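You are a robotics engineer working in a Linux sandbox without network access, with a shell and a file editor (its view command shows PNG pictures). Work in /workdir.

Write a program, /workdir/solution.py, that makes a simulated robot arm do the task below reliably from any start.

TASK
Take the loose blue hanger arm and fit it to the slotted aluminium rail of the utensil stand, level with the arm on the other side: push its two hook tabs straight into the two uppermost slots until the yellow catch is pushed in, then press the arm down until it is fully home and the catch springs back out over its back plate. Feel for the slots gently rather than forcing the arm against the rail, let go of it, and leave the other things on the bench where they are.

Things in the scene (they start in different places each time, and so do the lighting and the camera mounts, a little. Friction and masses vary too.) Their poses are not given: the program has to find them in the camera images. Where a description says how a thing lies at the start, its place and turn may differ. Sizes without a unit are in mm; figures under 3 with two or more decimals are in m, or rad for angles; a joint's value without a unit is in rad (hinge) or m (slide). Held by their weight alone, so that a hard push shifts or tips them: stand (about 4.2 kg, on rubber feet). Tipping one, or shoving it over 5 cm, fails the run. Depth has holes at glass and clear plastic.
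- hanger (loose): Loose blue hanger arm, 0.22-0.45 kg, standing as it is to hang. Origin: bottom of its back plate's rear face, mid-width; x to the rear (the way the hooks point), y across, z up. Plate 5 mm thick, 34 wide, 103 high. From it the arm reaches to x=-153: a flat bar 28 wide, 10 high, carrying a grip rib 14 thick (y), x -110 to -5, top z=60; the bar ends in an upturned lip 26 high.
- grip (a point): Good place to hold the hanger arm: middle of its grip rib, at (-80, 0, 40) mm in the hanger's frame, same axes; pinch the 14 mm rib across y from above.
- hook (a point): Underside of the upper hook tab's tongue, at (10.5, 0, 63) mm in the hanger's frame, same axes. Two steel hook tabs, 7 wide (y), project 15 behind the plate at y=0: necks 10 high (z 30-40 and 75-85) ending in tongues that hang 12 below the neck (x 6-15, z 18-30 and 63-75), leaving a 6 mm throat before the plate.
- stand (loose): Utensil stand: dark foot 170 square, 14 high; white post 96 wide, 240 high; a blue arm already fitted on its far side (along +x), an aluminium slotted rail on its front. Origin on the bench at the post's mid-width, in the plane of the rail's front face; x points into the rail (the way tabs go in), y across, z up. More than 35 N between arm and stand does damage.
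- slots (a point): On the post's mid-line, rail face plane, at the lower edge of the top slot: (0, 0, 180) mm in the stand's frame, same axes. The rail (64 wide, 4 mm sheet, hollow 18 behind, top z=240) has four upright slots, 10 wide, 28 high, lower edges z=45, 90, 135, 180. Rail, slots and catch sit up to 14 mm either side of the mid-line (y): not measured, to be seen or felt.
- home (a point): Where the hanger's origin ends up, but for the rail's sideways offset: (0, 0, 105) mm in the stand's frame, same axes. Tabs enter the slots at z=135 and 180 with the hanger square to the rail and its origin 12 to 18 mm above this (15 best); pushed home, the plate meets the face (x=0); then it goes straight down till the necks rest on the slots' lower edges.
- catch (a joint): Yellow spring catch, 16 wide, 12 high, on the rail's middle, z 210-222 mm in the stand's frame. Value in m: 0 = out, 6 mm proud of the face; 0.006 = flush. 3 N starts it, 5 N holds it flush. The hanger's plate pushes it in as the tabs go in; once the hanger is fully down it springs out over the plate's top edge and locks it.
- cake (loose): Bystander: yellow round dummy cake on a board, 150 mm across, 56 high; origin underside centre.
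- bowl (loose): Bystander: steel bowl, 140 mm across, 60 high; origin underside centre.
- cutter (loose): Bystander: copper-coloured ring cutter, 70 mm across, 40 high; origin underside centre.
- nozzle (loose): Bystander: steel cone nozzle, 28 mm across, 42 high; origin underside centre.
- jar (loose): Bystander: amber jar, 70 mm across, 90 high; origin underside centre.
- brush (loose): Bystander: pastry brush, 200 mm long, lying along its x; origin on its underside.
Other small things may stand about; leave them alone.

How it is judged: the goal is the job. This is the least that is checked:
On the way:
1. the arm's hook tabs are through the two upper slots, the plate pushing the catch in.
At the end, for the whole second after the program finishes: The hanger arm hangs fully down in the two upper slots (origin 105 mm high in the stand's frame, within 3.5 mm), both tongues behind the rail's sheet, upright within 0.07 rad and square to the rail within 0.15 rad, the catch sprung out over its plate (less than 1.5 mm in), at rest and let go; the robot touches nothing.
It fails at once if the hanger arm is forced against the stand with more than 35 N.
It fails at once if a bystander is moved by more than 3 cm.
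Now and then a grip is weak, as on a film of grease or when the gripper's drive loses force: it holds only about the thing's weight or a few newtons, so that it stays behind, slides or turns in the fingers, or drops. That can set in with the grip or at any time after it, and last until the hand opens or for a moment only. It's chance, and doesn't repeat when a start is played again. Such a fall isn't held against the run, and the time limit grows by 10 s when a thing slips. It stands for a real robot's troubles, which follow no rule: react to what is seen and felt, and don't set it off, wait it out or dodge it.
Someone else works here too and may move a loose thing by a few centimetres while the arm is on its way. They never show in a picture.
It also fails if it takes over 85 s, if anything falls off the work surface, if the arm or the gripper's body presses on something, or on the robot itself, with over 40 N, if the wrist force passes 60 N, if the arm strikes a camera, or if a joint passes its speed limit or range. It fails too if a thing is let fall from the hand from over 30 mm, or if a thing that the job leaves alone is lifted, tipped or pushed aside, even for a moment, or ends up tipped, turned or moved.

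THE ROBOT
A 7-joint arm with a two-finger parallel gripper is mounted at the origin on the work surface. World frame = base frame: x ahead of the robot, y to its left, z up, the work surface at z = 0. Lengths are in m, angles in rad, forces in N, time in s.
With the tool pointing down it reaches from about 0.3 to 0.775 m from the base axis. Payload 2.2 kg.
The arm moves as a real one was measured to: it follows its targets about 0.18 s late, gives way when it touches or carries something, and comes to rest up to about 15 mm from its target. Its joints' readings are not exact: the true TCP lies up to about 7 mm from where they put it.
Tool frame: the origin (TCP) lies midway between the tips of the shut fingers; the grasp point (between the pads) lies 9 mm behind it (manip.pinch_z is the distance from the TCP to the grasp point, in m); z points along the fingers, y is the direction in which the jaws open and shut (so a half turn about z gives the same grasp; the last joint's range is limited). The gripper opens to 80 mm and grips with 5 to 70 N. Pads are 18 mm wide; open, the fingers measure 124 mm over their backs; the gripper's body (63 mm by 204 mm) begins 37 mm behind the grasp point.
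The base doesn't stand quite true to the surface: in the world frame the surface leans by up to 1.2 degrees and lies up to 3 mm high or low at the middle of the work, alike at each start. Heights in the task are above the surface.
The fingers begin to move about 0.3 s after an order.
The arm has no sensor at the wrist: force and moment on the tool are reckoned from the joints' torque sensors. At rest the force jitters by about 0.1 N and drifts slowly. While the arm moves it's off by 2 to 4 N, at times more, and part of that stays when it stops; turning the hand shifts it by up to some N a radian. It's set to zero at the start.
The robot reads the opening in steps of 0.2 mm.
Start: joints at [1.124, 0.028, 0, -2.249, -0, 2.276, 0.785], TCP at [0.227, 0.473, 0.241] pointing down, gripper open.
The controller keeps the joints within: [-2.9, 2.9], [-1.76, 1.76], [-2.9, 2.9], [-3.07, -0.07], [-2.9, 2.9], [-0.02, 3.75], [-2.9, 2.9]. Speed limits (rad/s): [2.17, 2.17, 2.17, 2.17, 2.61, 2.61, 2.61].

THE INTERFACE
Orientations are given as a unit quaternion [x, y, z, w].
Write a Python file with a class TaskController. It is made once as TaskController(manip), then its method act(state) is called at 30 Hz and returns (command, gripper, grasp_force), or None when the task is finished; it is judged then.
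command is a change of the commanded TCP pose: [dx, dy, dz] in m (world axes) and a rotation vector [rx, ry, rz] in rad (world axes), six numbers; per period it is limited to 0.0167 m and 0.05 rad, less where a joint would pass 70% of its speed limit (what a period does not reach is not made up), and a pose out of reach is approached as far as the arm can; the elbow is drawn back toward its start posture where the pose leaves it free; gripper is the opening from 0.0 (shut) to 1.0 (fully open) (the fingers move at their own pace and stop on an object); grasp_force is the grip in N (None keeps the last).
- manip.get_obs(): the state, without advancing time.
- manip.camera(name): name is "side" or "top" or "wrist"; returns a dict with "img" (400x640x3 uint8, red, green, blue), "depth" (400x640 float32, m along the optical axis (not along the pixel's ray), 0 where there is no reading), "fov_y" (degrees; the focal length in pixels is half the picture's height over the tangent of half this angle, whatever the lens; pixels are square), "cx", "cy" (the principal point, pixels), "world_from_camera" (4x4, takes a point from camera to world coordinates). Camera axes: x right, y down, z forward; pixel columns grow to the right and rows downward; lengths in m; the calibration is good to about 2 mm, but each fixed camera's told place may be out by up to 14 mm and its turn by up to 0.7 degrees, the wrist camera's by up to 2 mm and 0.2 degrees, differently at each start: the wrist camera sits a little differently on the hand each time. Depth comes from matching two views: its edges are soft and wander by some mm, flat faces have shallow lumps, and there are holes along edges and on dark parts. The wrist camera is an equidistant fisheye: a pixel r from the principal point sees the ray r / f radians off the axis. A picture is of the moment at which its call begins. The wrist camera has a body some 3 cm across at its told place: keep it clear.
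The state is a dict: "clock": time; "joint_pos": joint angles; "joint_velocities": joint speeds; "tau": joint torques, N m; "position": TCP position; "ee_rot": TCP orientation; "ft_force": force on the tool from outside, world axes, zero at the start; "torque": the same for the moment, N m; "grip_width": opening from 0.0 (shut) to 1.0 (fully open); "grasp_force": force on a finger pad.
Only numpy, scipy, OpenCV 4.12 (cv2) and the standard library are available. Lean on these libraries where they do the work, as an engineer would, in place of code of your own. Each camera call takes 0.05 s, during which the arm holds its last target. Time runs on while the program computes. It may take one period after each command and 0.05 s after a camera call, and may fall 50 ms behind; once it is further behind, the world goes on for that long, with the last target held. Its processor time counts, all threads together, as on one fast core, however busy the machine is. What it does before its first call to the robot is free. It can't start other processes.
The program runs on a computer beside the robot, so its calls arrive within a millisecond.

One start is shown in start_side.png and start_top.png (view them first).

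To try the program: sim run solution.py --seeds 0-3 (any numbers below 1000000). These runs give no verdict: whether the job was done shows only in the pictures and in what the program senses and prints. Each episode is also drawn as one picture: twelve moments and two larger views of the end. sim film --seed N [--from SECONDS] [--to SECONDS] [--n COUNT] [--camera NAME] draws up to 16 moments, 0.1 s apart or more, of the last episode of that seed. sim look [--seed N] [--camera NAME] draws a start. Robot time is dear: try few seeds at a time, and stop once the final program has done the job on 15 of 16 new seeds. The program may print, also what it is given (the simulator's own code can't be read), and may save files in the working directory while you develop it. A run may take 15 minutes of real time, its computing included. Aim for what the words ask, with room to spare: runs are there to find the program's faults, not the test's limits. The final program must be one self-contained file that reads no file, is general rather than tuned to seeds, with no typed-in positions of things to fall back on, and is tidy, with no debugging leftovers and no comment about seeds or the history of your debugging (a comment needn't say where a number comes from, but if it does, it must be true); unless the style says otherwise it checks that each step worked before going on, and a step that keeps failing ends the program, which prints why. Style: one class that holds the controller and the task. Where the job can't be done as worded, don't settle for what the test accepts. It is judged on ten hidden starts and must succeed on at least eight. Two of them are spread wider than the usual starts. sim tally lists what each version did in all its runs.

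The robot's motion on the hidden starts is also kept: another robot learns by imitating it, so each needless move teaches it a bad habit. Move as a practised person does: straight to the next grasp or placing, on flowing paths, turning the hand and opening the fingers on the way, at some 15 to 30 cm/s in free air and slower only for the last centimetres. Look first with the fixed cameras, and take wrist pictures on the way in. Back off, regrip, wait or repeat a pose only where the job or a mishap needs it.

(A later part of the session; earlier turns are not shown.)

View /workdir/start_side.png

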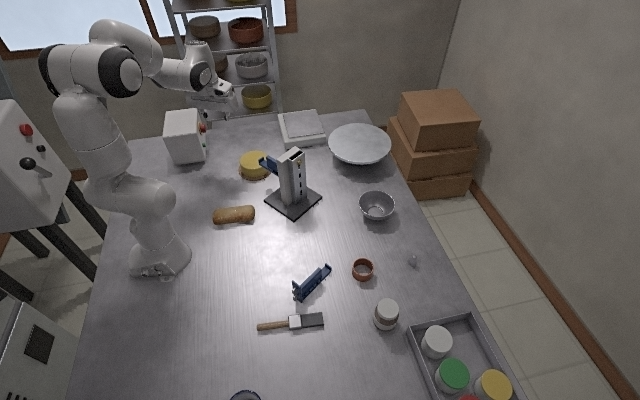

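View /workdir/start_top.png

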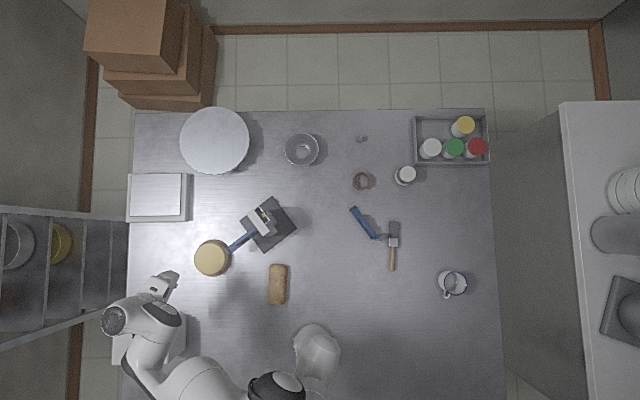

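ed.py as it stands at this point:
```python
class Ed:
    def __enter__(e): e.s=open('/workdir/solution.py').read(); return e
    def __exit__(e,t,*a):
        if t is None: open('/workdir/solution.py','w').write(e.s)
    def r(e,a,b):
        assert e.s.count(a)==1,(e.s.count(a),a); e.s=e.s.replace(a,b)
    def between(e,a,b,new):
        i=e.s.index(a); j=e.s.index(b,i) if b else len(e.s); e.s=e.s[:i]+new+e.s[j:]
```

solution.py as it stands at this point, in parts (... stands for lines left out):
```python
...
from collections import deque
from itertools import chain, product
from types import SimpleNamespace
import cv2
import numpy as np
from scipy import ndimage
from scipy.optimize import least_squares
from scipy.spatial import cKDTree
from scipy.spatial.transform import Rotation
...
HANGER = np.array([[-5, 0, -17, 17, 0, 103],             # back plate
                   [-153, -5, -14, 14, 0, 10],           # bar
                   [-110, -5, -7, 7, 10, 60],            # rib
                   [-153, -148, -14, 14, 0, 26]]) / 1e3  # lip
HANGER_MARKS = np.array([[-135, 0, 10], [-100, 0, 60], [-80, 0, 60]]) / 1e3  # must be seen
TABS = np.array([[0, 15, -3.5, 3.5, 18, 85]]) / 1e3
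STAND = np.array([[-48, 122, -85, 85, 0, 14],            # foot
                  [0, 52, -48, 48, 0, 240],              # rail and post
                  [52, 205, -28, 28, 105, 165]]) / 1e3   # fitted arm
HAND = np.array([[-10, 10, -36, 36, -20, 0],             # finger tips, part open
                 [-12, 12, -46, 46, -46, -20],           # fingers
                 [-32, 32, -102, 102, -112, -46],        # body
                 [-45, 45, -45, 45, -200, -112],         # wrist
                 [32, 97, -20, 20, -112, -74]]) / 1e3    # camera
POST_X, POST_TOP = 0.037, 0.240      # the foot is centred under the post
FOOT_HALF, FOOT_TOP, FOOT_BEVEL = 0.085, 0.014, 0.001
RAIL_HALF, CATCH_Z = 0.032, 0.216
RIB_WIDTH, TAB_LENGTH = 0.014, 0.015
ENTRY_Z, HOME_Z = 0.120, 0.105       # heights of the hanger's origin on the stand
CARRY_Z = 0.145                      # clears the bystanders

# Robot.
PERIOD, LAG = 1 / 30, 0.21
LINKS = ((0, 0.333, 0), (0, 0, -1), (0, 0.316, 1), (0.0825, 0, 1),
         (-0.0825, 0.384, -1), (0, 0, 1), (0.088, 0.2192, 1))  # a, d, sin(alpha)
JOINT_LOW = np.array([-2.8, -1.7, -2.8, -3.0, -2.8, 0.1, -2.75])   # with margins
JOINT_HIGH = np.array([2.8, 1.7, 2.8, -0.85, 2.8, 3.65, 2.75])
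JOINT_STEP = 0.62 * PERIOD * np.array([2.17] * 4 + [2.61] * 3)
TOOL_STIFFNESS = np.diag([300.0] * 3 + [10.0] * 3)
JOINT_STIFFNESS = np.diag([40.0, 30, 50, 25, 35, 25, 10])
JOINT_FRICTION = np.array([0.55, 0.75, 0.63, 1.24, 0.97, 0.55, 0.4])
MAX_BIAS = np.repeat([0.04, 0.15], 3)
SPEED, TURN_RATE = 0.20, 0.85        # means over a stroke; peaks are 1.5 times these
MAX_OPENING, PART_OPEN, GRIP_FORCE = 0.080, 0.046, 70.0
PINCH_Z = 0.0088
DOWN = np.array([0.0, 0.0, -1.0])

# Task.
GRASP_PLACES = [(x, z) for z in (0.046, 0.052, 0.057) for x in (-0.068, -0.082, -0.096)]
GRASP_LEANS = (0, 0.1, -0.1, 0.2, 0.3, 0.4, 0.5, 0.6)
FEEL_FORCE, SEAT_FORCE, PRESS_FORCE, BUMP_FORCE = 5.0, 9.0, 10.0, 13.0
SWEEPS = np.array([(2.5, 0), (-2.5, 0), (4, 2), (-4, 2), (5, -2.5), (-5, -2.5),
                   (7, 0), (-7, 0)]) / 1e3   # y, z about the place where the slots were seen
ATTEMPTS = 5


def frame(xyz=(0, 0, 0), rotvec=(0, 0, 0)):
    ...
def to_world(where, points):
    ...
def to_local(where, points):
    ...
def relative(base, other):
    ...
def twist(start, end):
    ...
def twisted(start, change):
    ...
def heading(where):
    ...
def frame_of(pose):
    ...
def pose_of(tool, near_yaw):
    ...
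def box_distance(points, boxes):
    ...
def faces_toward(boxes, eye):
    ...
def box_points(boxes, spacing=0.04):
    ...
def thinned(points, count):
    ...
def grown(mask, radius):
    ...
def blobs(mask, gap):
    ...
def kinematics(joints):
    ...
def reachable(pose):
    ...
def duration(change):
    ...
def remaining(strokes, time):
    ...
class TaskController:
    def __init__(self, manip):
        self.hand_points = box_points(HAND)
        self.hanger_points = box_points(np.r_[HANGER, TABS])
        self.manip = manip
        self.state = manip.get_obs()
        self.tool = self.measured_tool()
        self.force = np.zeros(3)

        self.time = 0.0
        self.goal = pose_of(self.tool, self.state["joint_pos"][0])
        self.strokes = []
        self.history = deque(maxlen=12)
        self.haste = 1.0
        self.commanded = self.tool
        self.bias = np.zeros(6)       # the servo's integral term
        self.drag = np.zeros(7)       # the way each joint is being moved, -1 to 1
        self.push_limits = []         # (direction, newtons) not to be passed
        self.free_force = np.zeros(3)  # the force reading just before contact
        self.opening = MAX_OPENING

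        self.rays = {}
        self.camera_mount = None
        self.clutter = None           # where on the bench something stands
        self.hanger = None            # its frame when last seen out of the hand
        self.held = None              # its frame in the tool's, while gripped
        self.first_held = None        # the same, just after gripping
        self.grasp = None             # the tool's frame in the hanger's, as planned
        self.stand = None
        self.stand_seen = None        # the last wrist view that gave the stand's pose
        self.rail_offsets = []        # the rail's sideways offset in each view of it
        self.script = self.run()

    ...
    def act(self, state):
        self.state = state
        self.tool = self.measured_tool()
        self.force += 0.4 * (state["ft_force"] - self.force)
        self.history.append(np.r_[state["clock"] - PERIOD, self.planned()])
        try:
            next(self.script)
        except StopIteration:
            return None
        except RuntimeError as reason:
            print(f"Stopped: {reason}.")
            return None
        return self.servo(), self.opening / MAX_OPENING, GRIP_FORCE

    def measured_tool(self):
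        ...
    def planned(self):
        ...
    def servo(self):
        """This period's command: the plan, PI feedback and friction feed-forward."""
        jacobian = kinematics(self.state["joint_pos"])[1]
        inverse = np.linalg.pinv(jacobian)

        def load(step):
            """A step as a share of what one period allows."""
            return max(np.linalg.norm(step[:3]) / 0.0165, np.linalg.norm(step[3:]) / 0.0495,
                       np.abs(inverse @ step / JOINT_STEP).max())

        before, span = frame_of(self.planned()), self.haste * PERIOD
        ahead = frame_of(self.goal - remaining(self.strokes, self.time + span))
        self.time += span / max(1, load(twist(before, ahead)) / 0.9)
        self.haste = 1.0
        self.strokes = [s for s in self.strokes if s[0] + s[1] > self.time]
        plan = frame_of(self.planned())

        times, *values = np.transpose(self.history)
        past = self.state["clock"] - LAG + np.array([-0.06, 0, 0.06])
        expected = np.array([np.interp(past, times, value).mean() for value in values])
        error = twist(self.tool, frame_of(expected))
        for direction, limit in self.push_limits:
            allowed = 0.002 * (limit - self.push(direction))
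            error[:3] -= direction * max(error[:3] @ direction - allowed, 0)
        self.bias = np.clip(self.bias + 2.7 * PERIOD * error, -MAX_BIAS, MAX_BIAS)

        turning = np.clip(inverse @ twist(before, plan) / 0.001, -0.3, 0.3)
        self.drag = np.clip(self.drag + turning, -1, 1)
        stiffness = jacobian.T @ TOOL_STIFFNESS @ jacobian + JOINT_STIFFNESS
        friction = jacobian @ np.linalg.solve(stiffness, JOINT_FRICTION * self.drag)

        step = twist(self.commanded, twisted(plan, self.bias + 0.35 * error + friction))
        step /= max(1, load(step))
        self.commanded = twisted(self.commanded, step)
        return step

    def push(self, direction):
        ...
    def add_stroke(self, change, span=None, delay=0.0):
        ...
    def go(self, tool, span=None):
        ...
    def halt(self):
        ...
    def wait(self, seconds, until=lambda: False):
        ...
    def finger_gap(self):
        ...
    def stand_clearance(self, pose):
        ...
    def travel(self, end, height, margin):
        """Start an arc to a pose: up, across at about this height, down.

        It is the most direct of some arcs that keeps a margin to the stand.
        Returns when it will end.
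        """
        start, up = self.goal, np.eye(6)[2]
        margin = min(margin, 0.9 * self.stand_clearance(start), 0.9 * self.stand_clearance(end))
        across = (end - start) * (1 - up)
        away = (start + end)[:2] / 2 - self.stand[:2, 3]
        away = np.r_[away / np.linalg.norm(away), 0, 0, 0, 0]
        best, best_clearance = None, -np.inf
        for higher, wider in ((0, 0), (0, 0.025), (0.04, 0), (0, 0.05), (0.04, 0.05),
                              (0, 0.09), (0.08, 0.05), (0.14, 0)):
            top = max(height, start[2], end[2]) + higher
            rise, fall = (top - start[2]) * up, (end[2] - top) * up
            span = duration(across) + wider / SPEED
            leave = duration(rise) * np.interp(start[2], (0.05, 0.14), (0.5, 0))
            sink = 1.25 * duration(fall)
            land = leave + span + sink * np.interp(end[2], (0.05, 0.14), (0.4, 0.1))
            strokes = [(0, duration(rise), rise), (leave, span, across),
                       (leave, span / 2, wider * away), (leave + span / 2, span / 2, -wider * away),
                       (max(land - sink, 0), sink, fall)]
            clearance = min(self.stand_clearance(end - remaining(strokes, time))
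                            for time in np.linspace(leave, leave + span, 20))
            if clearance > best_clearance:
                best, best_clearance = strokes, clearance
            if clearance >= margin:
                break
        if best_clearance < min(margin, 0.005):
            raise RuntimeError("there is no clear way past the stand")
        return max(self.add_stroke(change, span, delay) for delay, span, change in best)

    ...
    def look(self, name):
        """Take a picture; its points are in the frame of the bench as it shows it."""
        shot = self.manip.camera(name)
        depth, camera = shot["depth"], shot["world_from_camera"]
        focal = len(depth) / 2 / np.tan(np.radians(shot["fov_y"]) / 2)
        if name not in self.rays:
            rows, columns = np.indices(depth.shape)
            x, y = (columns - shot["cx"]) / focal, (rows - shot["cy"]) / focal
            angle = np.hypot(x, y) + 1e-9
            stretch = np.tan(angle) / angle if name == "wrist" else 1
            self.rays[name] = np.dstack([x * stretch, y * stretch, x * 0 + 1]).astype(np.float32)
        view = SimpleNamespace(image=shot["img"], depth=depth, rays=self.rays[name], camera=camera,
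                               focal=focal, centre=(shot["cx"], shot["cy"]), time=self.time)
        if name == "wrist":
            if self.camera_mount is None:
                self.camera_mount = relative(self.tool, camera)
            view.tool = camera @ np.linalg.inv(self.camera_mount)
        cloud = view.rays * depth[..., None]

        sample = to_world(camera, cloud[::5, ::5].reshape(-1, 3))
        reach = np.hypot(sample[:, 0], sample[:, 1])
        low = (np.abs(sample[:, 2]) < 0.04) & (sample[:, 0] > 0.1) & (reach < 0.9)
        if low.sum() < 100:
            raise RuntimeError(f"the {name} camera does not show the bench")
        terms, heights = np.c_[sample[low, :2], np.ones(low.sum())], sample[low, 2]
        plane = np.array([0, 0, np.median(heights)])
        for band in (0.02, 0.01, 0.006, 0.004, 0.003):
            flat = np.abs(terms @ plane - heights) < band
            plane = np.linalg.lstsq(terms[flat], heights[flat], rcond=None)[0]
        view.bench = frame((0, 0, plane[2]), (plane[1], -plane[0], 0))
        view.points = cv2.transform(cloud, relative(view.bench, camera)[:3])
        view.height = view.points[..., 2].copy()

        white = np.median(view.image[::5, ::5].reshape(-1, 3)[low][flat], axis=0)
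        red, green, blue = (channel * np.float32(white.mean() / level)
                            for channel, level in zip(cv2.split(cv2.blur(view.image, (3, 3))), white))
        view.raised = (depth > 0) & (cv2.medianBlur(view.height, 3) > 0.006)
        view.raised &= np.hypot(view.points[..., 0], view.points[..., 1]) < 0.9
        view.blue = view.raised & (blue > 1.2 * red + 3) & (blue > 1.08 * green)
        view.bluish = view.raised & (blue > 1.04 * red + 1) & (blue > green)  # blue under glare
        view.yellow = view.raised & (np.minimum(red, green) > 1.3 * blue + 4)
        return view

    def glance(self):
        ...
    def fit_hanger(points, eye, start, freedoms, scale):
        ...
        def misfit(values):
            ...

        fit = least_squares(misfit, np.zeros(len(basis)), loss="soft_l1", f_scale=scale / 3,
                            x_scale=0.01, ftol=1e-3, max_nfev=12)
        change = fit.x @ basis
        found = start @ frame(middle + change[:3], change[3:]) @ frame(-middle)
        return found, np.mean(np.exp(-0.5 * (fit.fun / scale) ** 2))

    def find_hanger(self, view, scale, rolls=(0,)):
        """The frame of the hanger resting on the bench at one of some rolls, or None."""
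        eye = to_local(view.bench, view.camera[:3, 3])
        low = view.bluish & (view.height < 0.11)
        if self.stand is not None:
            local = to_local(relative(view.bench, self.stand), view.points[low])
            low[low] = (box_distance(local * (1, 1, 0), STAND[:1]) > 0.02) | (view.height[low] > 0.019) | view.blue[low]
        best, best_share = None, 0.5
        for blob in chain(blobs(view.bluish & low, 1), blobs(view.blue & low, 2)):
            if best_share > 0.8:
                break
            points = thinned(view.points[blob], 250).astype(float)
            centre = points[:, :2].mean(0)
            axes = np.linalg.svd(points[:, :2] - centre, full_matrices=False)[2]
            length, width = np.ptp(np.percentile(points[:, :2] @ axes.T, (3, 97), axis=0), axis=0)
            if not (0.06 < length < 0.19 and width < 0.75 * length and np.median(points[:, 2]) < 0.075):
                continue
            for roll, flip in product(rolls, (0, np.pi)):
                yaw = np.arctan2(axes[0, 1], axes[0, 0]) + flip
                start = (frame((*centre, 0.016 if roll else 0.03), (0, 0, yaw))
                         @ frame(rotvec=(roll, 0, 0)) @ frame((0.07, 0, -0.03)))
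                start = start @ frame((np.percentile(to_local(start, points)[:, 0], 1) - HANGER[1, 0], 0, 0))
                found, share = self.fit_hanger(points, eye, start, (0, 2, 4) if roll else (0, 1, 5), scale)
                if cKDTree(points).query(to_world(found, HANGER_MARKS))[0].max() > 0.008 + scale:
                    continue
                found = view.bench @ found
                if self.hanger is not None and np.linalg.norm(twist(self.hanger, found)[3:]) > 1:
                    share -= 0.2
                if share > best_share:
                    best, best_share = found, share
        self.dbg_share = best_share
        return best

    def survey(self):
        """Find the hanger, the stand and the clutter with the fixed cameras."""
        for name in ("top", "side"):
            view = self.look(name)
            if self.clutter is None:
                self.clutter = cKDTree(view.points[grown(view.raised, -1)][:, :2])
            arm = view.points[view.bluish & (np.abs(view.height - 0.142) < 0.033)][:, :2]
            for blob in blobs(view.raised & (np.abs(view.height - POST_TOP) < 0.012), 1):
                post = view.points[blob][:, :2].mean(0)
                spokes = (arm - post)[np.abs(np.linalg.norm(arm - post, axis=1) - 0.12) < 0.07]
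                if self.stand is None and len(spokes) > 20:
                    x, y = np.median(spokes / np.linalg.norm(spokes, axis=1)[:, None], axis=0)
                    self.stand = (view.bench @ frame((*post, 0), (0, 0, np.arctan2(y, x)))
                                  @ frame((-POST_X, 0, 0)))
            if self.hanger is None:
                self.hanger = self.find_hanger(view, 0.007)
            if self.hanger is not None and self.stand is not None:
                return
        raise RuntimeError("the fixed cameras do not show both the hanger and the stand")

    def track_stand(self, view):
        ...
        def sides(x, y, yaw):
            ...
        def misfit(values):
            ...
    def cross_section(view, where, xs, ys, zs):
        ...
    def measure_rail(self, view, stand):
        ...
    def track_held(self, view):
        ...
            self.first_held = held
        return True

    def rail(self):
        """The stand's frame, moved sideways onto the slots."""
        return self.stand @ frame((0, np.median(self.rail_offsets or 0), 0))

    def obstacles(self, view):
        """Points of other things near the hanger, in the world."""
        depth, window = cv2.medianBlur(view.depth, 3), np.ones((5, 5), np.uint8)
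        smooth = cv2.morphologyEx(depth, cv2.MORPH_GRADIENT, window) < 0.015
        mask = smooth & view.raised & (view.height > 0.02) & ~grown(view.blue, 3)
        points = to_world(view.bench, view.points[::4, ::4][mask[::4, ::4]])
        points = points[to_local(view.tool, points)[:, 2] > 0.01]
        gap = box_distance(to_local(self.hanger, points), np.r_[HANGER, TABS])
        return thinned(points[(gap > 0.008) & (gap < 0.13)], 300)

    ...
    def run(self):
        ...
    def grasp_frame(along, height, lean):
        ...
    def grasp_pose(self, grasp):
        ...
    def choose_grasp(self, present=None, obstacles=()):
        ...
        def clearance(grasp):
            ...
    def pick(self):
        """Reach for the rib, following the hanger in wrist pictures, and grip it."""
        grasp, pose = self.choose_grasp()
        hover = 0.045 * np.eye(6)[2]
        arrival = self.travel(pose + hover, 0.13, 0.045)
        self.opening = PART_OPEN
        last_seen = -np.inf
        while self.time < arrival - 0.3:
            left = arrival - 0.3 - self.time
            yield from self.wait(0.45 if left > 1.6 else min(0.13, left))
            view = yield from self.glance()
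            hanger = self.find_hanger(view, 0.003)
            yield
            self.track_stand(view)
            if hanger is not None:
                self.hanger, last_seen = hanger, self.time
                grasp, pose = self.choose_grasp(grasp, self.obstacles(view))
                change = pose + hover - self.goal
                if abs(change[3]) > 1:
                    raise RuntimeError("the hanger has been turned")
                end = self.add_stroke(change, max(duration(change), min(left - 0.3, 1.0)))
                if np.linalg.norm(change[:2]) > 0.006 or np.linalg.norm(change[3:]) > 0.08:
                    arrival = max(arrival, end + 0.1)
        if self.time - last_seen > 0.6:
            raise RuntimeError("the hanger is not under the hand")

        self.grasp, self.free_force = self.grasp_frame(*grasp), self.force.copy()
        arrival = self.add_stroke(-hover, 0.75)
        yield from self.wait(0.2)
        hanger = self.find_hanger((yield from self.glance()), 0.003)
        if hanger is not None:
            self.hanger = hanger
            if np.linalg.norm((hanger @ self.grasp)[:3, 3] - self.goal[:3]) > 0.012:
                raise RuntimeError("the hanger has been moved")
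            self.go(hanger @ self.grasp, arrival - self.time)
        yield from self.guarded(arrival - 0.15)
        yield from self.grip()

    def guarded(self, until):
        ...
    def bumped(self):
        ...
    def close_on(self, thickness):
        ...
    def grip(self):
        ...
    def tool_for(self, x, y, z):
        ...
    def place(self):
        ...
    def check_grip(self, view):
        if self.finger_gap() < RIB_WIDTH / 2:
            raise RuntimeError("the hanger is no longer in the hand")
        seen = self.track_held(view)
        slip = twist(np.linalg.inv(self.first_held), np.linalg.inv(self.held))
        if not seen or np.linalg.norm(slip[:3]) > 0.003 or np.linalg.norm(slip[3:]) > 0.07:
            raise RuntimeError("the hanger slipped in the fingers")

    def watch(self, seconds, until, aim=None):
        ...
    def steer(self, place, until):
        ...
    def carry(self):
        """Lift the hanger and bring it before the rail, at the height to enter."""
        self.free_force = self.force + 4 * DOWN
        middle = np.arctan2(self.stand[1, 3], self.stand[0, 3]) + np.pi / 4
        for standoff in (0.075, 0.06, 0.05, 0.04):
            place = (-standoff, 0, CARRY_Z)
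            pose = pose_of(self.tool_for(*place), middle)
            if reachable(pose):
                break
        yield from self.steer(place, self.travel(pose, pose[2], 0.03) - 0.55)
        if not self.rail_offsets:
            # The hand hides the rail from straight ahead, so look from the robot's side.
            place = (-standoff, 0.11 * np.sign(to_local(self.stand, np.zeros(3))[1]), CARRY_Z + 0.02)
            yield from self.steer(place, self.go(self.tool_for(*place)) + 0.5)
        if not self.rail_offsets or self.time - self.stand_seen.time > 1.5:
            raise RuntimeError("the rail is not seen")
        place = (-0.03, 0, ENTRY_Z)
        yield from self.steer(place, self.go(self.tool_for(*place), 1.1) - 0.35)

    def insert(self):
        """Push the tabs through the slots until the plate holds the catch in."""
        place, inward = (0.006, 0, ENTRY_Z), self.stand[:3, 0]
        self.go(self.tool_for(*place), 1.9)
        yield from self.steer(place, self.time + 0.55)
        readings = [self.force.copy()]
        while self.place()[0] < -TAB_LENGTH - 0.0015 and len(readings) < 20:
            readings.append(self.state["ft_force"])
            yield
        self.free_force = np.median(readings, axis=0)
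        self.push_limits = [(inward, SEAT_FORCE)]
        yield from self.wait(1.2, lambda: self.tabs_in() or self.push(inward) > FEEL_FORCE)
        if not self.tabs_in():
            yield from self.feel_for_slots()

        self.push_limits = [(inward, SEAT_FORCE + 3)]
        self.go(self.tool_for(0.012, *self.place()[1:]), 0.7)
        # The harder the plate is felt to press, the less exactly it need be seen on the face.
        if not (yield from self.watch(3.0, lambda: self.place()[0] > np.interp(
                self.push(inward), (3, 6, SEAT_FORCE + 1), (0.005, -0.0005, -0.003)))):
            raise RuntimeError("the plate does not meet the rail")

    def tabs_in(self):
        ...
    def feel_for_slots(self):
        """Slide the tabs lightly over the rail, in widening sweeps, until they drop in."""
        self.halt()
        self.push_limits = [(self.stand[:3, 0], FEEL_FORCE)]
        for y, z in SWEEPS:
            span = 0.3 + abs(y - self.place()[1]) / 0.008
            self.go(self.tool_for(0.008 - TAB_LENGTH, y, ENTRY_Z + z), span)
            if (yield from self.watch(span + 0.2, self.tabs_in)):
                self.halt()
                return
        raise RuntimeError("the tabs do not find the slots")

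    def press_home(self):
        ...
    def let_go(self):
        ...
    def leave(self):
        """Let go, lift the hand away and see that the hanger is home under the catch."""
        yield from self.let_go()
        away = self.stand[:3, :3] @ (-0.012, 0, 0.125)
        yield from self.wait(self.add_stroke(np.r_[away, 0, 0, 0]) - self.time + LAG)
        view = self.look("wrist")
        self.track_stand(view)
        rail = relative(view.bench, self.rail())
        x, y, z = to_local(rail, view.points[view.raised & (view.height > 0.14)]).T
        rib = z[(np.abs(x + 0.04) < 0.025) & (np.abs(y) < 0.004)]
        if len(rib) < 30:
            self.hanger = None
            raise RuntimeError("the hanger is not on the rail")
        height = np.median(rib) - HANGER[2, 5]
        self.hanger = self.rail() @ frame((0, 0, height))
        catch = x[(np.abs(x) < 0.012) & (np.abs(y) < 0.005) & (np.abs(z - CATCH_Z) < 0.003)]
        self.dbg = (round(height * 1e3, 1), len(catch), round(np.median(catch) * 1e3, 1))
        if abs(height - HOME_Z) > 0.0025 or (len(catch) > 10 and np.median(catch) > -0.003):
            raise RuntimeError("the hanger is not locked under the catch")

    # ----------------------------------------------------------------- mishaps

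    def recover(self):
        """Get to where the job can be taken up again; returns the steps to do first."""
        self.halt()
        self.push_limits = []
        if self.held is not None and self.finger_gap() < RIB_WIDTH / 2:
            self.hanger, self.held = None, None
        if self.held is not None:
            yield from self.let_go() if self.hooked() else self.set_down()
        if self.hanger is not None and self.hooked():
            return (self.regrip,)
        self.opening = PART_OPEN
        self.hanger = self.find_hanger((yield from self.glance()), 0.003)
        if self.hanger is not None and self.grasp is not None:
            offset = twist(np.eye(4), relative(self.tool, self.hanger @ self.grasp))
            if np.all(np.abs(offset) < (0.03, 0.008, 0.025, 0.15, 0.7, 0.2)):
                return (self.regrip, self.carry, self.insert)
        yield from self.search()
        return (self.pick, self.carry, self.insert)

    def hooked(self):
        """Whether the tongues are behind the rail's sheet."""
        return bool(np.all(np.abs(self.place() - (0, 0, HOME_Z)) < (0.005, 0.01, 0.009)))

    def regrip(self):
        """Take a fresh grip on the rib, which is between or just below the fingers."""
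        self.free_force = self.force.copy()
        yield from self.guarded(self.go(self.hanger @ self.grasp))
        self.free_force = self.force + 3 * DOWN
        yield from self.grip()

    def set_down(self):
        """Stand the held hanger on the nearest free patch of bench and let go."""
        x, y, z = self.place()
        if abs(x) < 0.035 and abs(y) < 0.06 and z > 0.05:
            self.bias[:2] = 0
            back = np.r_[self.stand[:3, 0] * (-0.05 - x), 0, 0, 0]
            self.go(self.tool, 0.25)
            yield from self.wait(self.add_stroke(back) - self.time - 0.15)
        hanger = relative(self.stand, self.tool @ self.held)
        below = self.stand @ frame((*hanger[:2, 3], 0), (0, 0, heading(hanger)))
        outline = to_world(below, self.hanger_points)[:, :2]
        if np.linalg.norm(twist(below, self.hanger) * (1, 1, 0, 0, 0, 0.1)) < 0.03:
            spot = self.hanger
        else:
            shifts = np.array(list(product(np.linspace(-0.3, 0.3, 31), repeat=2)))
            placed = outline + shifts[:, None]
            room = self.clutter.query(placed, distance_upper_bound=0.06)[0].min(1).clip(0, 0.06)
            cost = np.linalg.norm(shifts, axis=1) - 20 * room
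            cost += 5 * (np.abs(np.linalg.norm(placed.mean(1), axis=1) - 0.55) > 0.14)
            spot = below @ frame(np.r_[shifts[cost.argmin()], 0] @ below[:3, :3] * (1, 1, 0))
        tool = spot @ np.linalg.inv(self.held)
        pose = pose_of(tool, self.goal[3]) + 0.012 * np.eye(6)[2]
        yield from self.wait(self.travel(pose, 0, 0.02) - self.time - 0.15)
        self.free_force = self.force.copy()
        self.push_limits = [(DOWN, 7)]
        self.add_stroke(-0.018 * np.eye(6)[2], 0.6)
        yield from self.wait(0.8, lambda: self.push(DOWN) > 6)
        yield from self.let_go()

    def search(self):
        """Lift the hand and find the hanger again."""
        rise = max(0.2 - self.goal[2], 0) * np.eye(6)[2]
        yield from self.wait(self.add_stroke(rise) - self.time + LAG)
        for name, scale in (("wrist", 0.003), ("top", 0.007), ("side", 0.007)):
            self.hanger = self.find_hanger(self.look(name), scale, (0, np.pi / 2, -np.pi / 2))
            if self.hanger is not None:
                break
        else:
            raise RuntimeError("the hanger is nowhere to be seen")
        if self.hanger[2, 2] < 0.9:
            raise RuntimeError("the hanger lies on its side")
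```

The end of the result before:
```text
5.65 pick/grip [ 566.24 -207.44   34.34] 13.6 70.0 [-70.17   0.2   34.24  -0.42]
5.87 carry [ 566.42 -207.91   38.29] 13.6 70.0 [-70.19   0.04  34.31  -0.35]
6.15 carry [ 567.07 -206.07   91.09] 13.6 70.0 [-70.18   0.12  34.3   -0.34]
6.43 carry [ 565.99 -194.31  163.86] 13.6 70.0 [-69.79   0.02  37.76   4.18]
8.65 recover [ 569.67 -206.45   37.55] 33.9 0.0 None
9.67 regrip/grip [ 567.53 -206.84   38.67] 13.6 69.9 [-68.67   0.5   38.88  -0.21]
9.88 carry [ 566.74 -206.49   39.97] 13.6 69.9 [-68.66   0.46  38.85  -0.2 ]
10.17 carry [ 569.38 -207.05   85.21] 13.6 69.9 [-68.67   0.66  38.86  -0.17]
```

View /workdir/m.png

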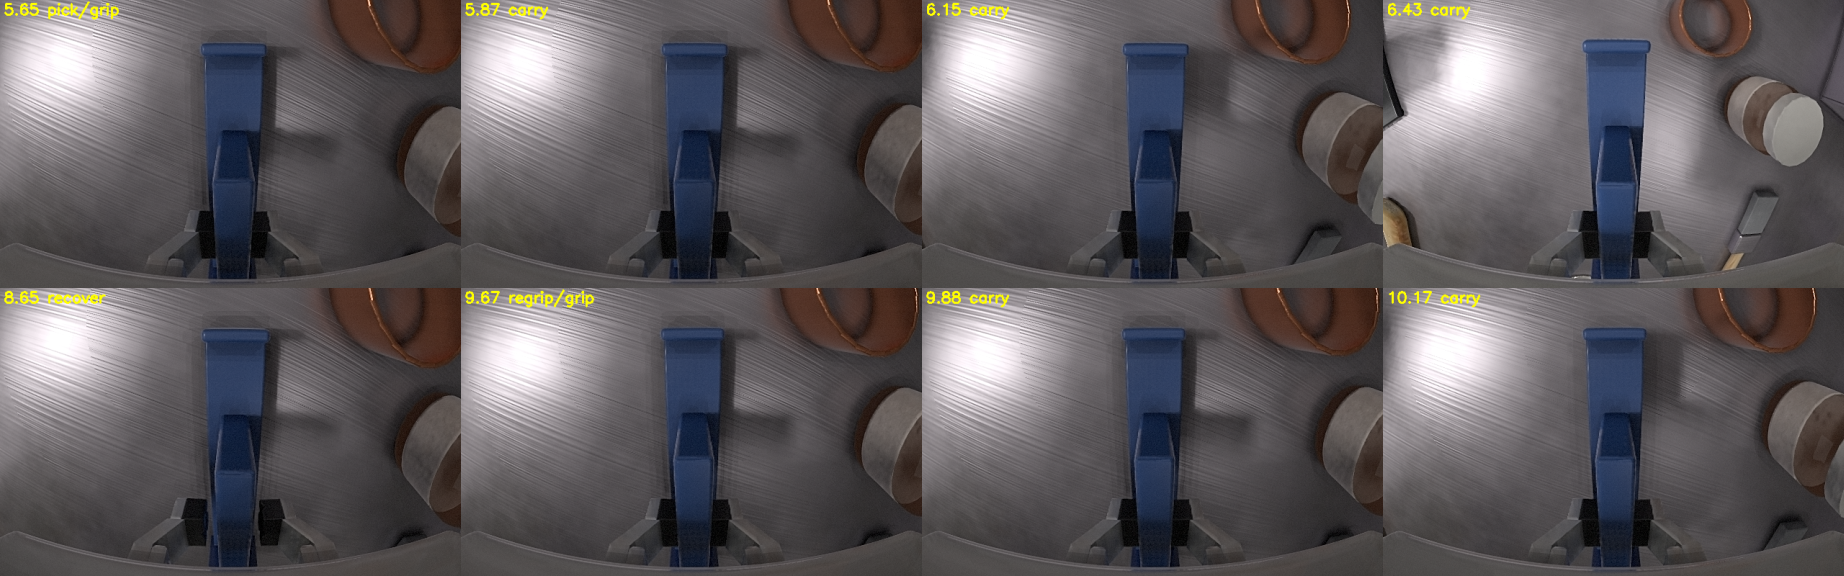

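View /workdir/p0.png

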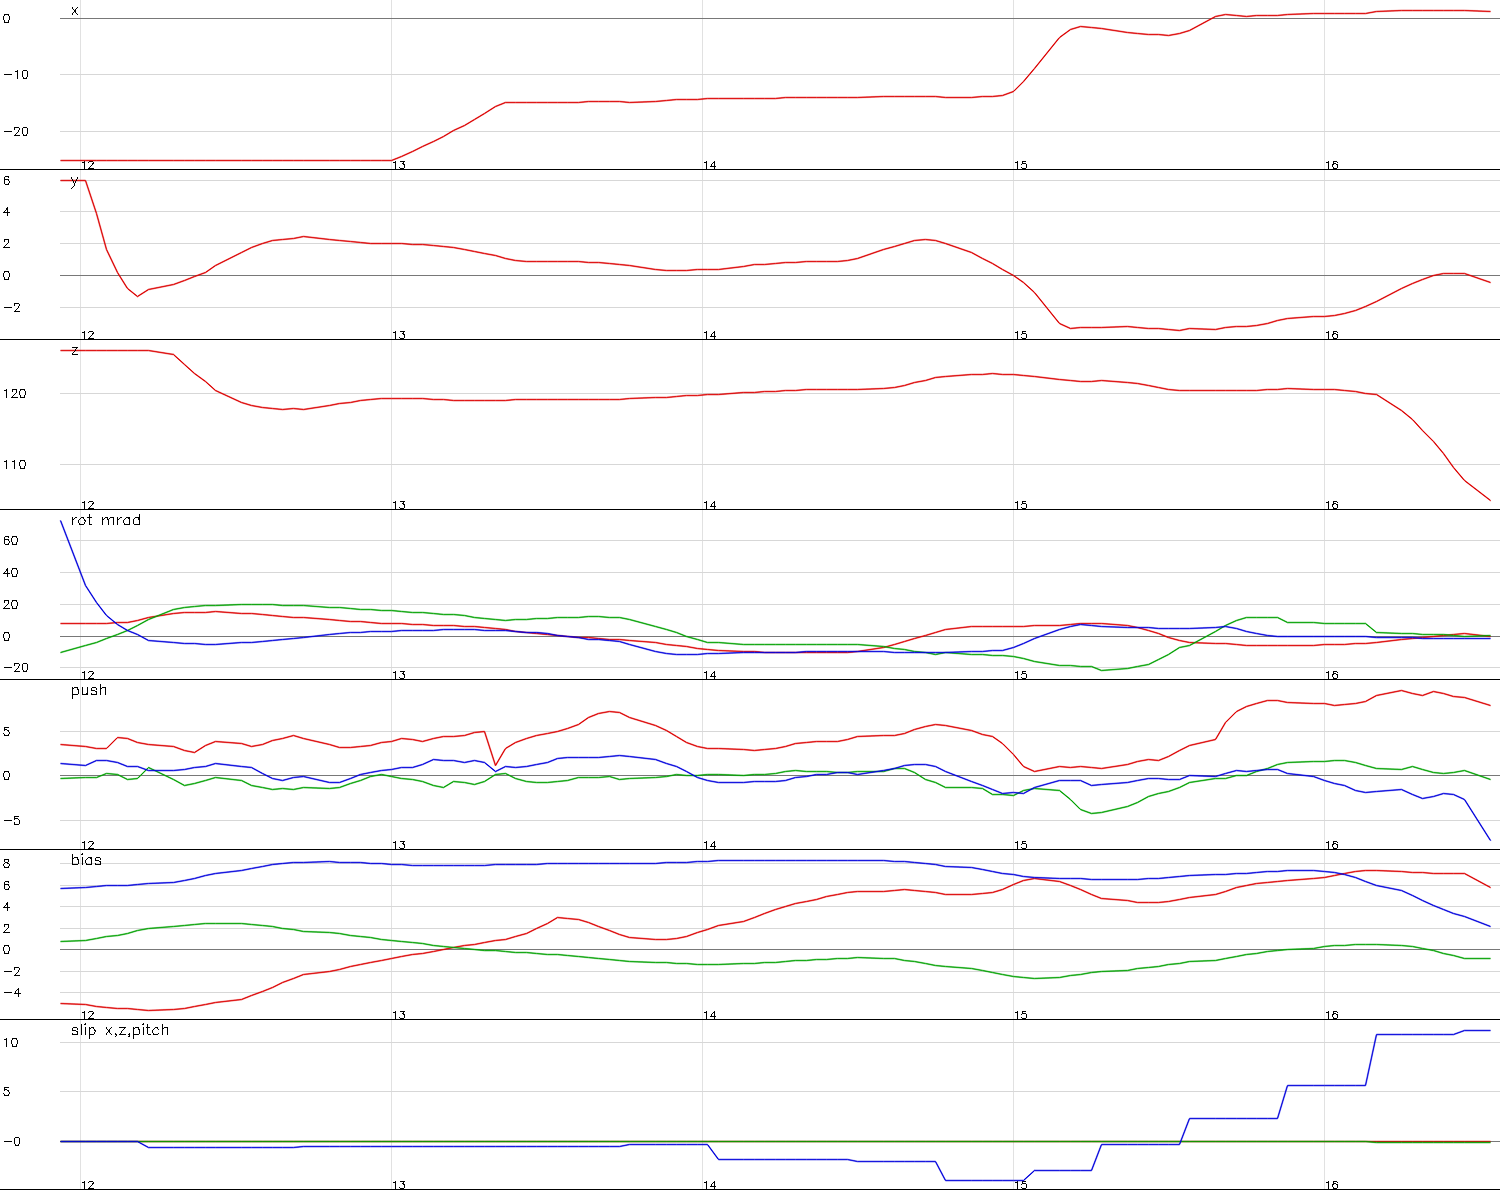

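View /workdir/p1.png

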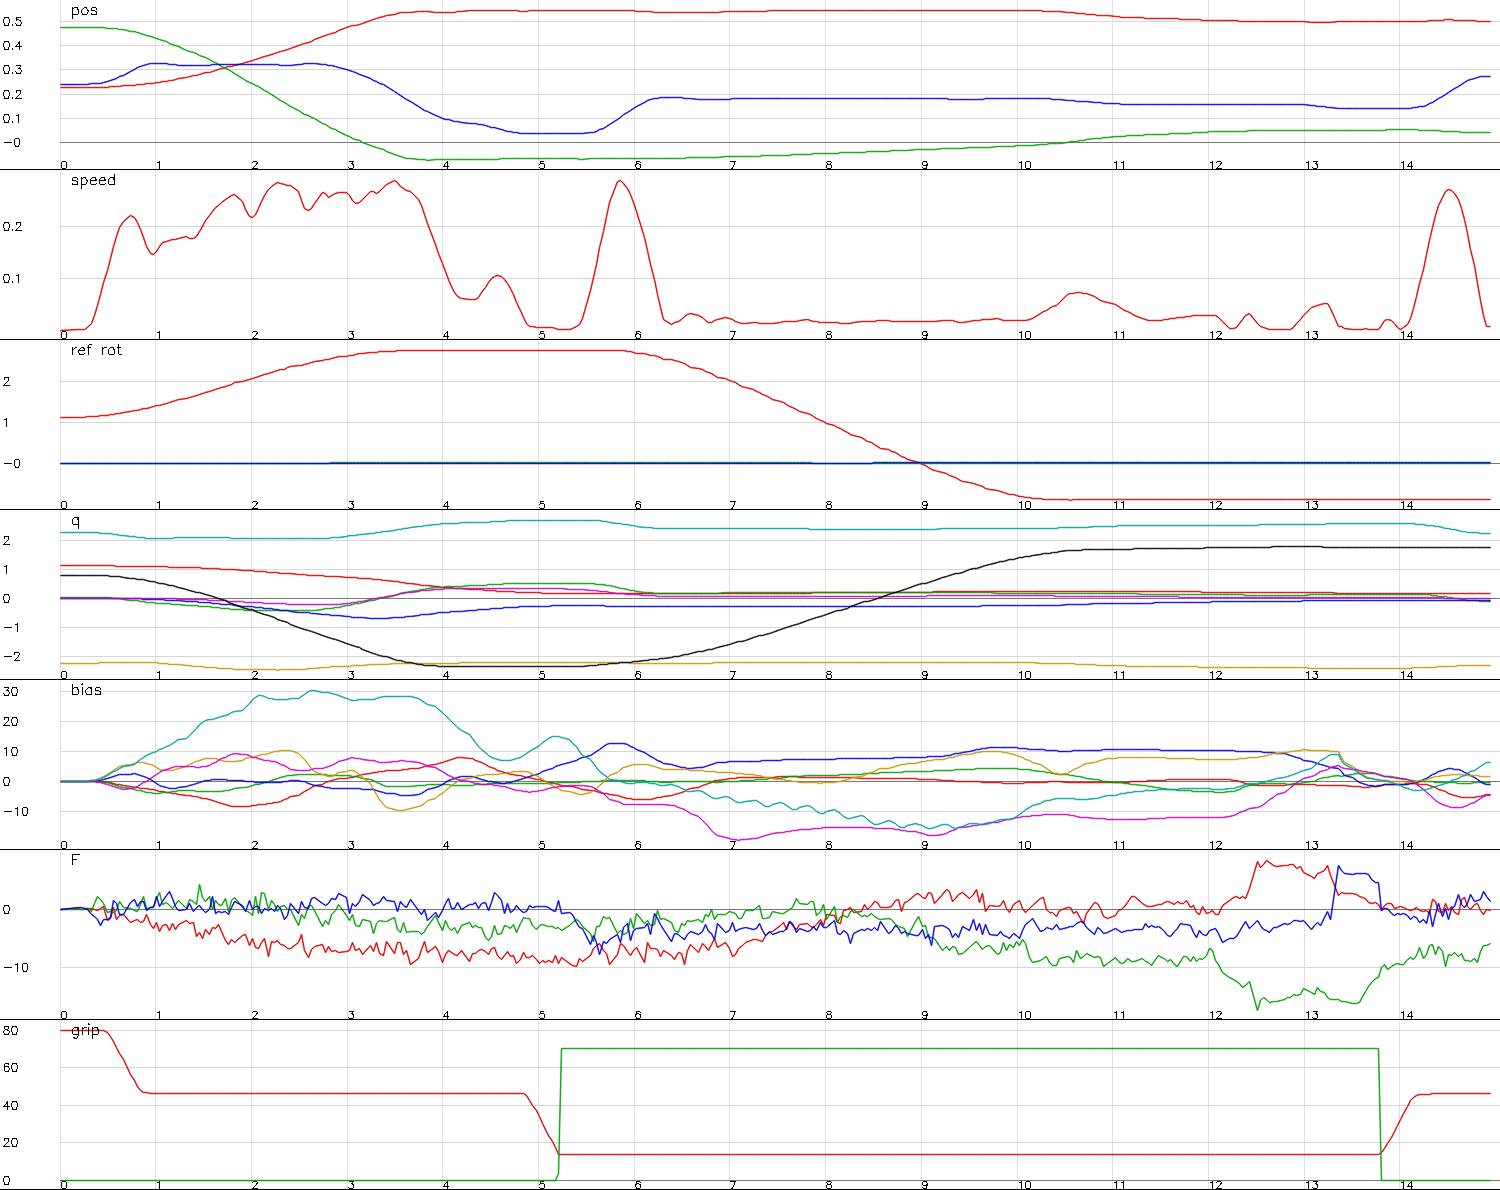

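```bash
cd /workdir; python3 - <<'E'
from ed import Ed
with Ed() as e:
    # moving force baseline
    e.r("        self.history.append(np.r_[state","        if not self.push_limits:\n            self.free_force += 0.06 * (self.force - self.free_force)\n        self.history.append(np.r_[state")
    e.r("# the force reading just before contact","# the force reading's drifting zero")
    e.r("self.grasp, self.free_force = self.grasp_frame(*grasp), self.force.copy()","self.grasp = self.grasp_frame(*grasp)")
    e.r("        self.free_force = self.force + 4 * DOWN\n","")
    e.between("        readings = [self.force.copy()]","        self.push_limits = [(inward, SEAT_FORCE)]","        yield from self.wait(0.7, lambda: self.place()[0] > -TAB_LENGTH - 0.002)\n")
    e.r("5.0, 9.0, 10.0, 13.0","5.0, 9.0, 10.0, 11.0")
    e.r("0.20, 0.85 ","0.20, 1.0  ")
    e.r("((0, 0), (0, 0.025), (0.04, 0), (0, 0.05), (0.04, 0.05),\n                              (0, 0.09), (0.08, 0.05), (0.14, 0))","((0, 0), (0, 0.025), (0.03, 0), (0.06, 0), (0, 0.05), (0.06, 0.05),\n                              (0, 0.09), (0.15, 0))")
    # servo on the tabs, and the elbow's own drift
    e.r("        for direction, limit in self.push_limits:\n","""        if self.held is not None:   # it is the tabs that have to be in place
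            tabs = to_world(self.tool @ self.held, TABS.reshape(3, 2).mean(1))
            error[:3] += np.cross(error[3:], tabs - self.tool[:3, 3])
        for direction, limit in self.push_limits:
""")
    e.r("        turning = np.clip(inverse @ twist(before, plan) / 0.001, -0.3, 0.3)\n","""        elbow = (np.eye(7) - inverse @ jacobian) @ self.state["joint_velocities"] * PERIOD
        turning = np.clip((inverse @ twist(before, plan) + elbow) / 0.001, -0.3, 0.3)
""")
    e.r("        for y, z in SWEEPS:\n","        for y, z in SWEEPS * (-1 if self.place()[1] > 0 else 1, 1):\n")
    e.r("(np.abs(x + 0.04) < 0.025)","(np.abs(x + 0.025) < 0.013)")
    e.r("if abs(height - HOME_Z) > 0.0025 or","if not -0.004 < height - HOME_Z < 0.002 or")
    e.r("self.clutter = cKDTree(view.points[grown(view.raised, -1)][:, :2])","others = view.raised & ~grown(view.blue & (view.height < 0.1), 4)\n                self.clutter = cKDTree(view.points[grown(grown(others, -1), 1) & others][:, :2])")
    # a fallen hanger may rest any way
    e.r('''    def find_hanger(self, view, scale, rolls=(0,)):
        """The frame of the hanger resting on the bench at one of some rolls, or None."""
''','''    def find_hanger(self, view, scale):
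        """The loose hanger's frame, or None. After a fall it may lean or lie on its side."""
        rolls = (0, np.pi / 2, -np.pi / 2) if self.fallen else (0,)
''')
    e.r("                if cKDTree(points).query(","""                if self.fallen and view.tool is not None and 0.3 < share < 0.85:
                    leaning, better = self.fit_hanger(points, eye, found, range(6), scale)
                    if better > share + 0.06:
                        found, share = leaning, better
                if cKDTree(points).query(""")
    e.r("time=self.time)\n","time=self.time, tool=None)\n")
    e.r("        self.held = None              #","        self.fallen = False\n        self.held = None              #")
    e.between("    def recover(self)",None,'''    def recover(self):
        """Get to where the job can be taken up again; returns the steps to do first."""
        self.halt()
        self.push_limits = []
        if self.held is not None and self.holding():
            yield from self.let_go() if self.hooked() else self.set_down()
        if self.held is not None:
            self.hanger, self.held, self.fallen = None, None, True
        self.opening = PART_OPEN
        if self.hanger is not None and self.hooked():
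            return (self.regrip,)
        if self.hanger is not None and self.grasp is not None:
            self.hanger = self.find_hanger((yield from self.glance()), 0.003)
        if self.hanger is not None and self.grasp is not None:
            offset = twist(np.eye(4), relative(self.tool, self.hanger @ self.grasp))
            if np.all(np.abs(offset) < (0.03, 0.008, 0.025, 0.15, 0.7, 0.2)):
                return (self.regrip, self.carry, self.insert)
        yield from self.search()
        if self.hanger[2, 2] < 0.8:
            return (self.stand_up, self.pick, self.carry, self.insert)
        return (self.pick, self.carry, self.insert)

    def holding(self):
        return self.finger_gap() > RIB_WIDTH / 2

    def hooked(self):
        """Whether the tongues are behind the rail's sheet."""
        return bool(np.all(np.abs(self.place() - (0, 0, HOME_Z)) < (0.005, 0.01, 0.009)))

    def regrip(self):
        """Take a fresh grip on the rib, which is between or just below the fingers."""
        yield from self.wait(1.0, lambda: self.finger_gap() > 2 * RIB_WIDTH)
        yield from self.guarded(self.go(self.hanger @ self.grasp))
        yield from self.grip()

    def free_spot(self):
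        """The nearest frame on the bench at which the held hanger has room to stand."""
        hanger = relative(self.stand, frame_of(self.goal) @ self.held)
        below = self.stand @ frame((*hanger[:2, 3], 0), (0, 0, heading(hanger)))
        if np.linalg.norm(twist(below, self.hanger) * (1, 1, 1, 0.5, 0.5, 0.1)) < 0.04:
            return self.hanger
        shifts = np.array(list(product(np.linspace(-0.3, 0.3, 25), repeat=2)))
        placed = to_world(below, box_points(HANGER[1:2]))[::2, :2] + shifts[:, None]
        room = self.clutter.query(placed, distance_upper_bound=0.055)[0].min(1).clip(0, 0.055)
        awkward = np.abs(np.linalg.norm(placed.mean(1), axis=1) - 0.56) > 0.15
        cost = np.linalg.norm(shifts, axis=1) - 20 * room + awkward
        return below @ frame(np.r_[shifts[cost.argmin()], 0] @ below[:3, :3] * (1, 1, 0))

    def set_down(self):
        """Stand the held hanger on the bench and let go, unless it drops on the way."""
        x, y, z = self.place()
        if abs(x) < 0.035 and abs(y) < 0.06 and z > 0.05:
            self.bias[:2] = 0
            self.go(self.tool, 0.25)
            back = np.r_[self.stand[:3, 0] * (-0.05 - x), 0, 0, 0]
            yield from self.wait(self.add_stroke(back) - self.time - 0.15)
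        spot, up = self.free_spot(), np.eye(6)[2]

        def above_spot():
            turned = np.clip(twist(self.grasp, np.linalg.inv(self.held))[4], -0.25, 0.35)
            for lean in (turned, 0):
                tool = twisted(self.grasp, lean * np.eye(6)[4])
                lowest = to_world(tool @ self.held, self.hanger_points)[:, 2].min()
                pose = pose_of(spot @ tool, self.goal[3]) + (0.012 - lowest) * up
                if reachable(pose):
                    break
            return pose

        arrival = self.travel(above_spot(), 0, 0.02)
        while self.time < arrival - 0.2:
            yield from self.wait(0.15)
            view = yield from self.glance()
            if not self.holding():
                self.halt()
                return
            if self.bumped():
                self.halt()
                break
            if self.track_held(view):
                self.add_stroke(above_spot() - self.goal, max(arrival - self.time, 0.3))
        way = max(self.goal[2] - (spot @ self.grasp)[2, 3], 0) + 0.006
        self.push_limits = [(DOWN, 7)]
        arrival = self.add_stroke(-way * up, 0.3 + way / 0.06)
        yield from self.wait(arrival + LAG - self.time, lambda: self.push(DOWN) > 6)
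        yield from self.let_go()

    def search(self):
        """Lift the hand and find the hanger again, in the end with the wrist camera."""
        rise = max(0.18 - self.goal[2], 0) * np.eye(6)[2]
        yield from self.wait(max(self.add_stroke(rise) - self.time, 0.7))
        self.hanger, self.fallen = None, True
        for name in ("wrist", "top", "side"):
            hanger = self.find_hanger(self.look(name), 0.003 if name == "wrist" else 0.007)
            if hanger is not None and name != "wrist":
                middle = to_world(hanger, np.array([-0.07, 0, 0.03]))
                height = 0.2 if np.linalg.norm(middle - self.stand[:3, 3]) > 0.2 else 0.29
                above = np.r_[middle[:2], height, self.goal[3], 0, 0]
                if not reachable(above):
                    continue
                yield from self.guarded(self.travel(above, height, 0.03))
                hanger = self.find_hanger(self.look("wrist"), 0.003)
            if hanger is not None:
                self.hanger = hanger
                return
        raise RuntimeError("the hanger is not to be seen within reach")

    def plan_roll(self, obstacles):
        """A grasp of the lying hanger, and poses: before it, at it, and rolling it upright.

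        The fingers pinch the top of the plate or of the lip; the hanger pivots on the bench.
        """
        side = np.sign(self.hanger[2, 1])
        plans = []
        for (x, y, z), tilt, jaw in product(ROLL_PINCHES, (0.75, 0.55, 0.35), (1, -1)):
            fingers, jaws = np.array([0, -side * np.cos(tilt), -np.sin(tilt)]), np.array([jaw, 0, 0])
            grasp = frame((x, side * y, z) + PINCH_Z * fingers)
            grasp[:3, :3] = np.c_[np.cross(jaws, fingers), jaws, fingers]
            poses = self.roll_poses(grasp)
            tools = [frame_of(pose) for pose in poses]
            room = min(min(box_distance(to_local(tool, obstacles), HAND).min(initial=0.015),
                           self.stand_clearance(pose)) for tool, pose in zip(tools, poses))
            if room > 0.004:
                plans.append((abs(poses[0][3] - self.goal[3]) - 200 * room - 4 * tilt - 10 * z, grasp, poses))
        for _, grasp, poses in sorted(plans, key=lambda plan: plan[0]):
            if all(map(reachable, poses)):
                return grasp, poses
        raise RuntimeError("the hanger lies where the hand cannot roll it upright")

    def roll_poses(self, grasp):
        roll = np.arctan2(self.hanger[2, 1], self.hanger[2, 2])
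        edge = np.array([0, -0.016 * np.sign(roll), 0])
        tools = [self.hanger @ grasp @ frame((0, 0, -0.07))]
        tools += [self.hanger @ frame(edge, (-angle, 0, 0)) @ frame(-edge) @ grasp
                  for angle in np.linspace(0, 0.94 * roll, 6)]
        middle = np.arctan2(self.hanger[1, 3], self.hanger[0, 3]) + np.pi / 4
        return [pose_of(tool, pose_of(tools[0], middle)[3]) for tool in tools]

    def stand_up(self):
        """Roll the hanger, lying on its side, back onto its bar."""
        grasp, poses = self.plan_roll(self.obstacles(self.look("wrist"), 0.22))
        yield from self.guarded(self.travel(poses[0], 0.16, 0.03) + LAG)
        hanger = self.find_hanger(self.look("wrist"), 0.003)
        if hanger is not None and np.linalg.norm(twist(self.hanger, hanger)[3:]) < 0.3:
            self.hanger = hanger
            poses = self.roll_poses(grasp)
        yield from self.guarded(self.go(frame_of(poses[1]), 1.0))
        yield from self.close_on(PLATE_THICKNESS)
        for pose in poses[2:]:
            yield from self.guarded(self.go(frame_of(pose), 0.7) - 0.35)
        yield from self.wait(0.35)
        self.opening = PART_OPEN
        yield from self.wait(1.0, lambda: self.finger_gap() > 0.02)
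        self.hanger = frame_of(self.goal) @ np.linalg.inv(grasp)
        clear = frame((0, 0, 0.04)) @ frame_of(self.goal) @ frame((0, 0, -0.05))
        yield from self.guarded(self.go(clear) - 0.2)
''')
    e.r("        if self.finger_gap() < RIB_WIDTH / 2:\n            raise","        if not self.holding():\n            raise")
    e.r('''    def obstacles(self, view):
        """Points of other things near the hanger, in the world."""''','''    def obstacles(self, view, within):
        """Points of other things within some distance of the hanger, in the world."""''')
    e.r("(gap < 0.13)], 300)","(gap < within)], int(3000 * within))")
    e.r("self.obstacles(view))","self.obstacles(view, 0.13))")
    e.r("RIB_WIDTH, TAB_LENGTH = 0.014, 0.015","RIB_WIDTH, PLATE_THICKNESS, TAB_LENGTH = 0.014, 0.005, 0.015")
    e.r("FEEL_FORCE, SEAT_FORCE, PRESS","ROLL_PINCHES = ((-0.0025, 0.008, 0.098), (-0.1505, 0.007, 0.025))   # plate, lip\nFEEL_FORCE, SEAT_FORCE, PRESS")
E
cat > x_drop.py <<'E'
_D=TaskController
class TaskController(_D):
    """test only: tip the hanger over low above the bench, to exercise the recovery"""
    done=False
    def carry(s):
        if not s.done:
            s.done=True;sg=1 if int(s.stand[0,3]*1e5)%2 else -1
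            H=s.hanger;P=np.array([-.07,0,.03])
            yield from s.wait(s.go(frame((0,0,.1))@H@s.grasp)-s.time)
            H=frame(np.r_[np.array([.5,-.13])-to_world(H,P)[:2],0])@H
            yield from s.wait(s.go(frame((0,0,.1))@H@s.grasp)-s.time)
            yield from s.wait(s.go(frame((0,0,.03))@H@frame(P,(sg*.65,0,0))@frame(-P)@s.grasp,1.2)-s.time+.2)
            s.opening=.08;yield from s.wait(.7)
            yield from s.wait(s.go(frame((0,0,.03))@frame_of(s.goal)@frame((0,0,-.08)))-s.time)
            s.opening=0;yield from s.wait(s.go(frame((0,0,.13))@H@s.grasp,1.2)-s.time)
            raise RuntimeError('TEST drop')
        yield from super().carry()
E
./dev.sh 9-14
```

```text
seed 9: ran (13.44 s, 0.19 s of it while the program computed)
  peaks : {'wrist_N': 10.88, 'joint_speed': 0.51}; upsets: ['hanger was moved 22 mm at 3.6 s']
  printed:
    The hanger arm is home and the catch is out.
    ID 24c895 pick/grip@4.7 carry@5.4 insert@7.8 press_home@9.6 leave/let_go@10.5 leave@11.0 @12.0
    slots 6 6.39 0.22 [104.1, 96.0, -5.7]
seed 10: ran (16.47 s, 0.09 s of it while the program computed)
  peaks : {'wrist_N': 11.06, 'joint_speed': 0.54}
  printed:
    The hanger arm is home and the catch is out.
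    ID f86a99 pick/grip@4.9 carry@5.6 insert@10.8 press_home@12.6 leave/let_go@13.5 leave@14.0 @15.0
    slots 7 0.26 0.3 [104.2, 109.0, -5.7]
seed 11: ran (14.07 s, 0.05 s of it while the program computed)
  peaks : {'wrist_N': 11.87, 'joint_speed': 0.54}
  printed:
    The hanger arm is home and the catch is out.
    ID 056a67 pick/grip@4.9 carry@5.6 insert@8.5 press_home@10.3 leave/let_go@11.2 leave@11.7 @12.7
    slots 1 -8.09 0.0 [105.4, 105.0, -5.8]
seed 12: ran (17.5 s, 0.05 s of it while the program computed)
  peaks : {'wrist_N': 10.91, 'joint_speed': 0.38}
  printed:
    Attempt 1 ended at 6.8 s: the rail is not seen.
    The hanger arm is home and the catch is out.
    ID 2e32bc pick/grip@4.8 carry@5.5 recover/set_down@6.8 recover/set_down/let_go@8.7 recover@9.2 regrip@9.2 regrip/grip@9.5 carry@10.2 insert@11.9 press_home@13.7 leave/let_go@14.6 leave@15.1 @16.1
    slots 6 -4.06 0.36 [105.1, 106.0, -5.4]
seed 13: ran (15.42 s)
  peaks : {'wrist_N': 10.74, 'joint_speed': 0.55}; upsets: ['hanger was moved 32 mm at 3.6 s']
  printed:
    The hanger arm is home and the catch is out.
    ID 294b60 pick/grip@5.0 carry@5.8 insert@9.8 press_home@11.7 leave/let_go@12.6 leave@13.0 @14.1
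    slots 3 -12.8 0.2 [103.6, 105.0, -5.9]
seed 14: ran (12.63 s, 0.05 s of it while the program computed)
  peaks : {'wrist_N': 12.16, 'joint_speed': 0.44}
  printed:
    The hanger arm is home and the catch is out.
    ID 3edd10 pick/grip@4.3 carry@5.0 insert@7.0 press_home@8.9 leave/let_go@9.8 leave@10.2 @11.3
    slots 7 4.07 0.15 [104.6, 109.0, -6.0]
seed 9 drawn, picture: /workdir/pics/film_48_9.png
seed 10 drawn, picture: /workdir/pics/film_48_10.png
seed 11 drawn, picture: /workdir/pics/film_48_11.png
seed 12 drawn, picture: /workdir/pics/film_48_12.png
seed 13 drawn, picture: /workdir/pics/film_48_13.png
seed 14 drawn, picture: /workdir/pics/film_48_14.png
6 run
```

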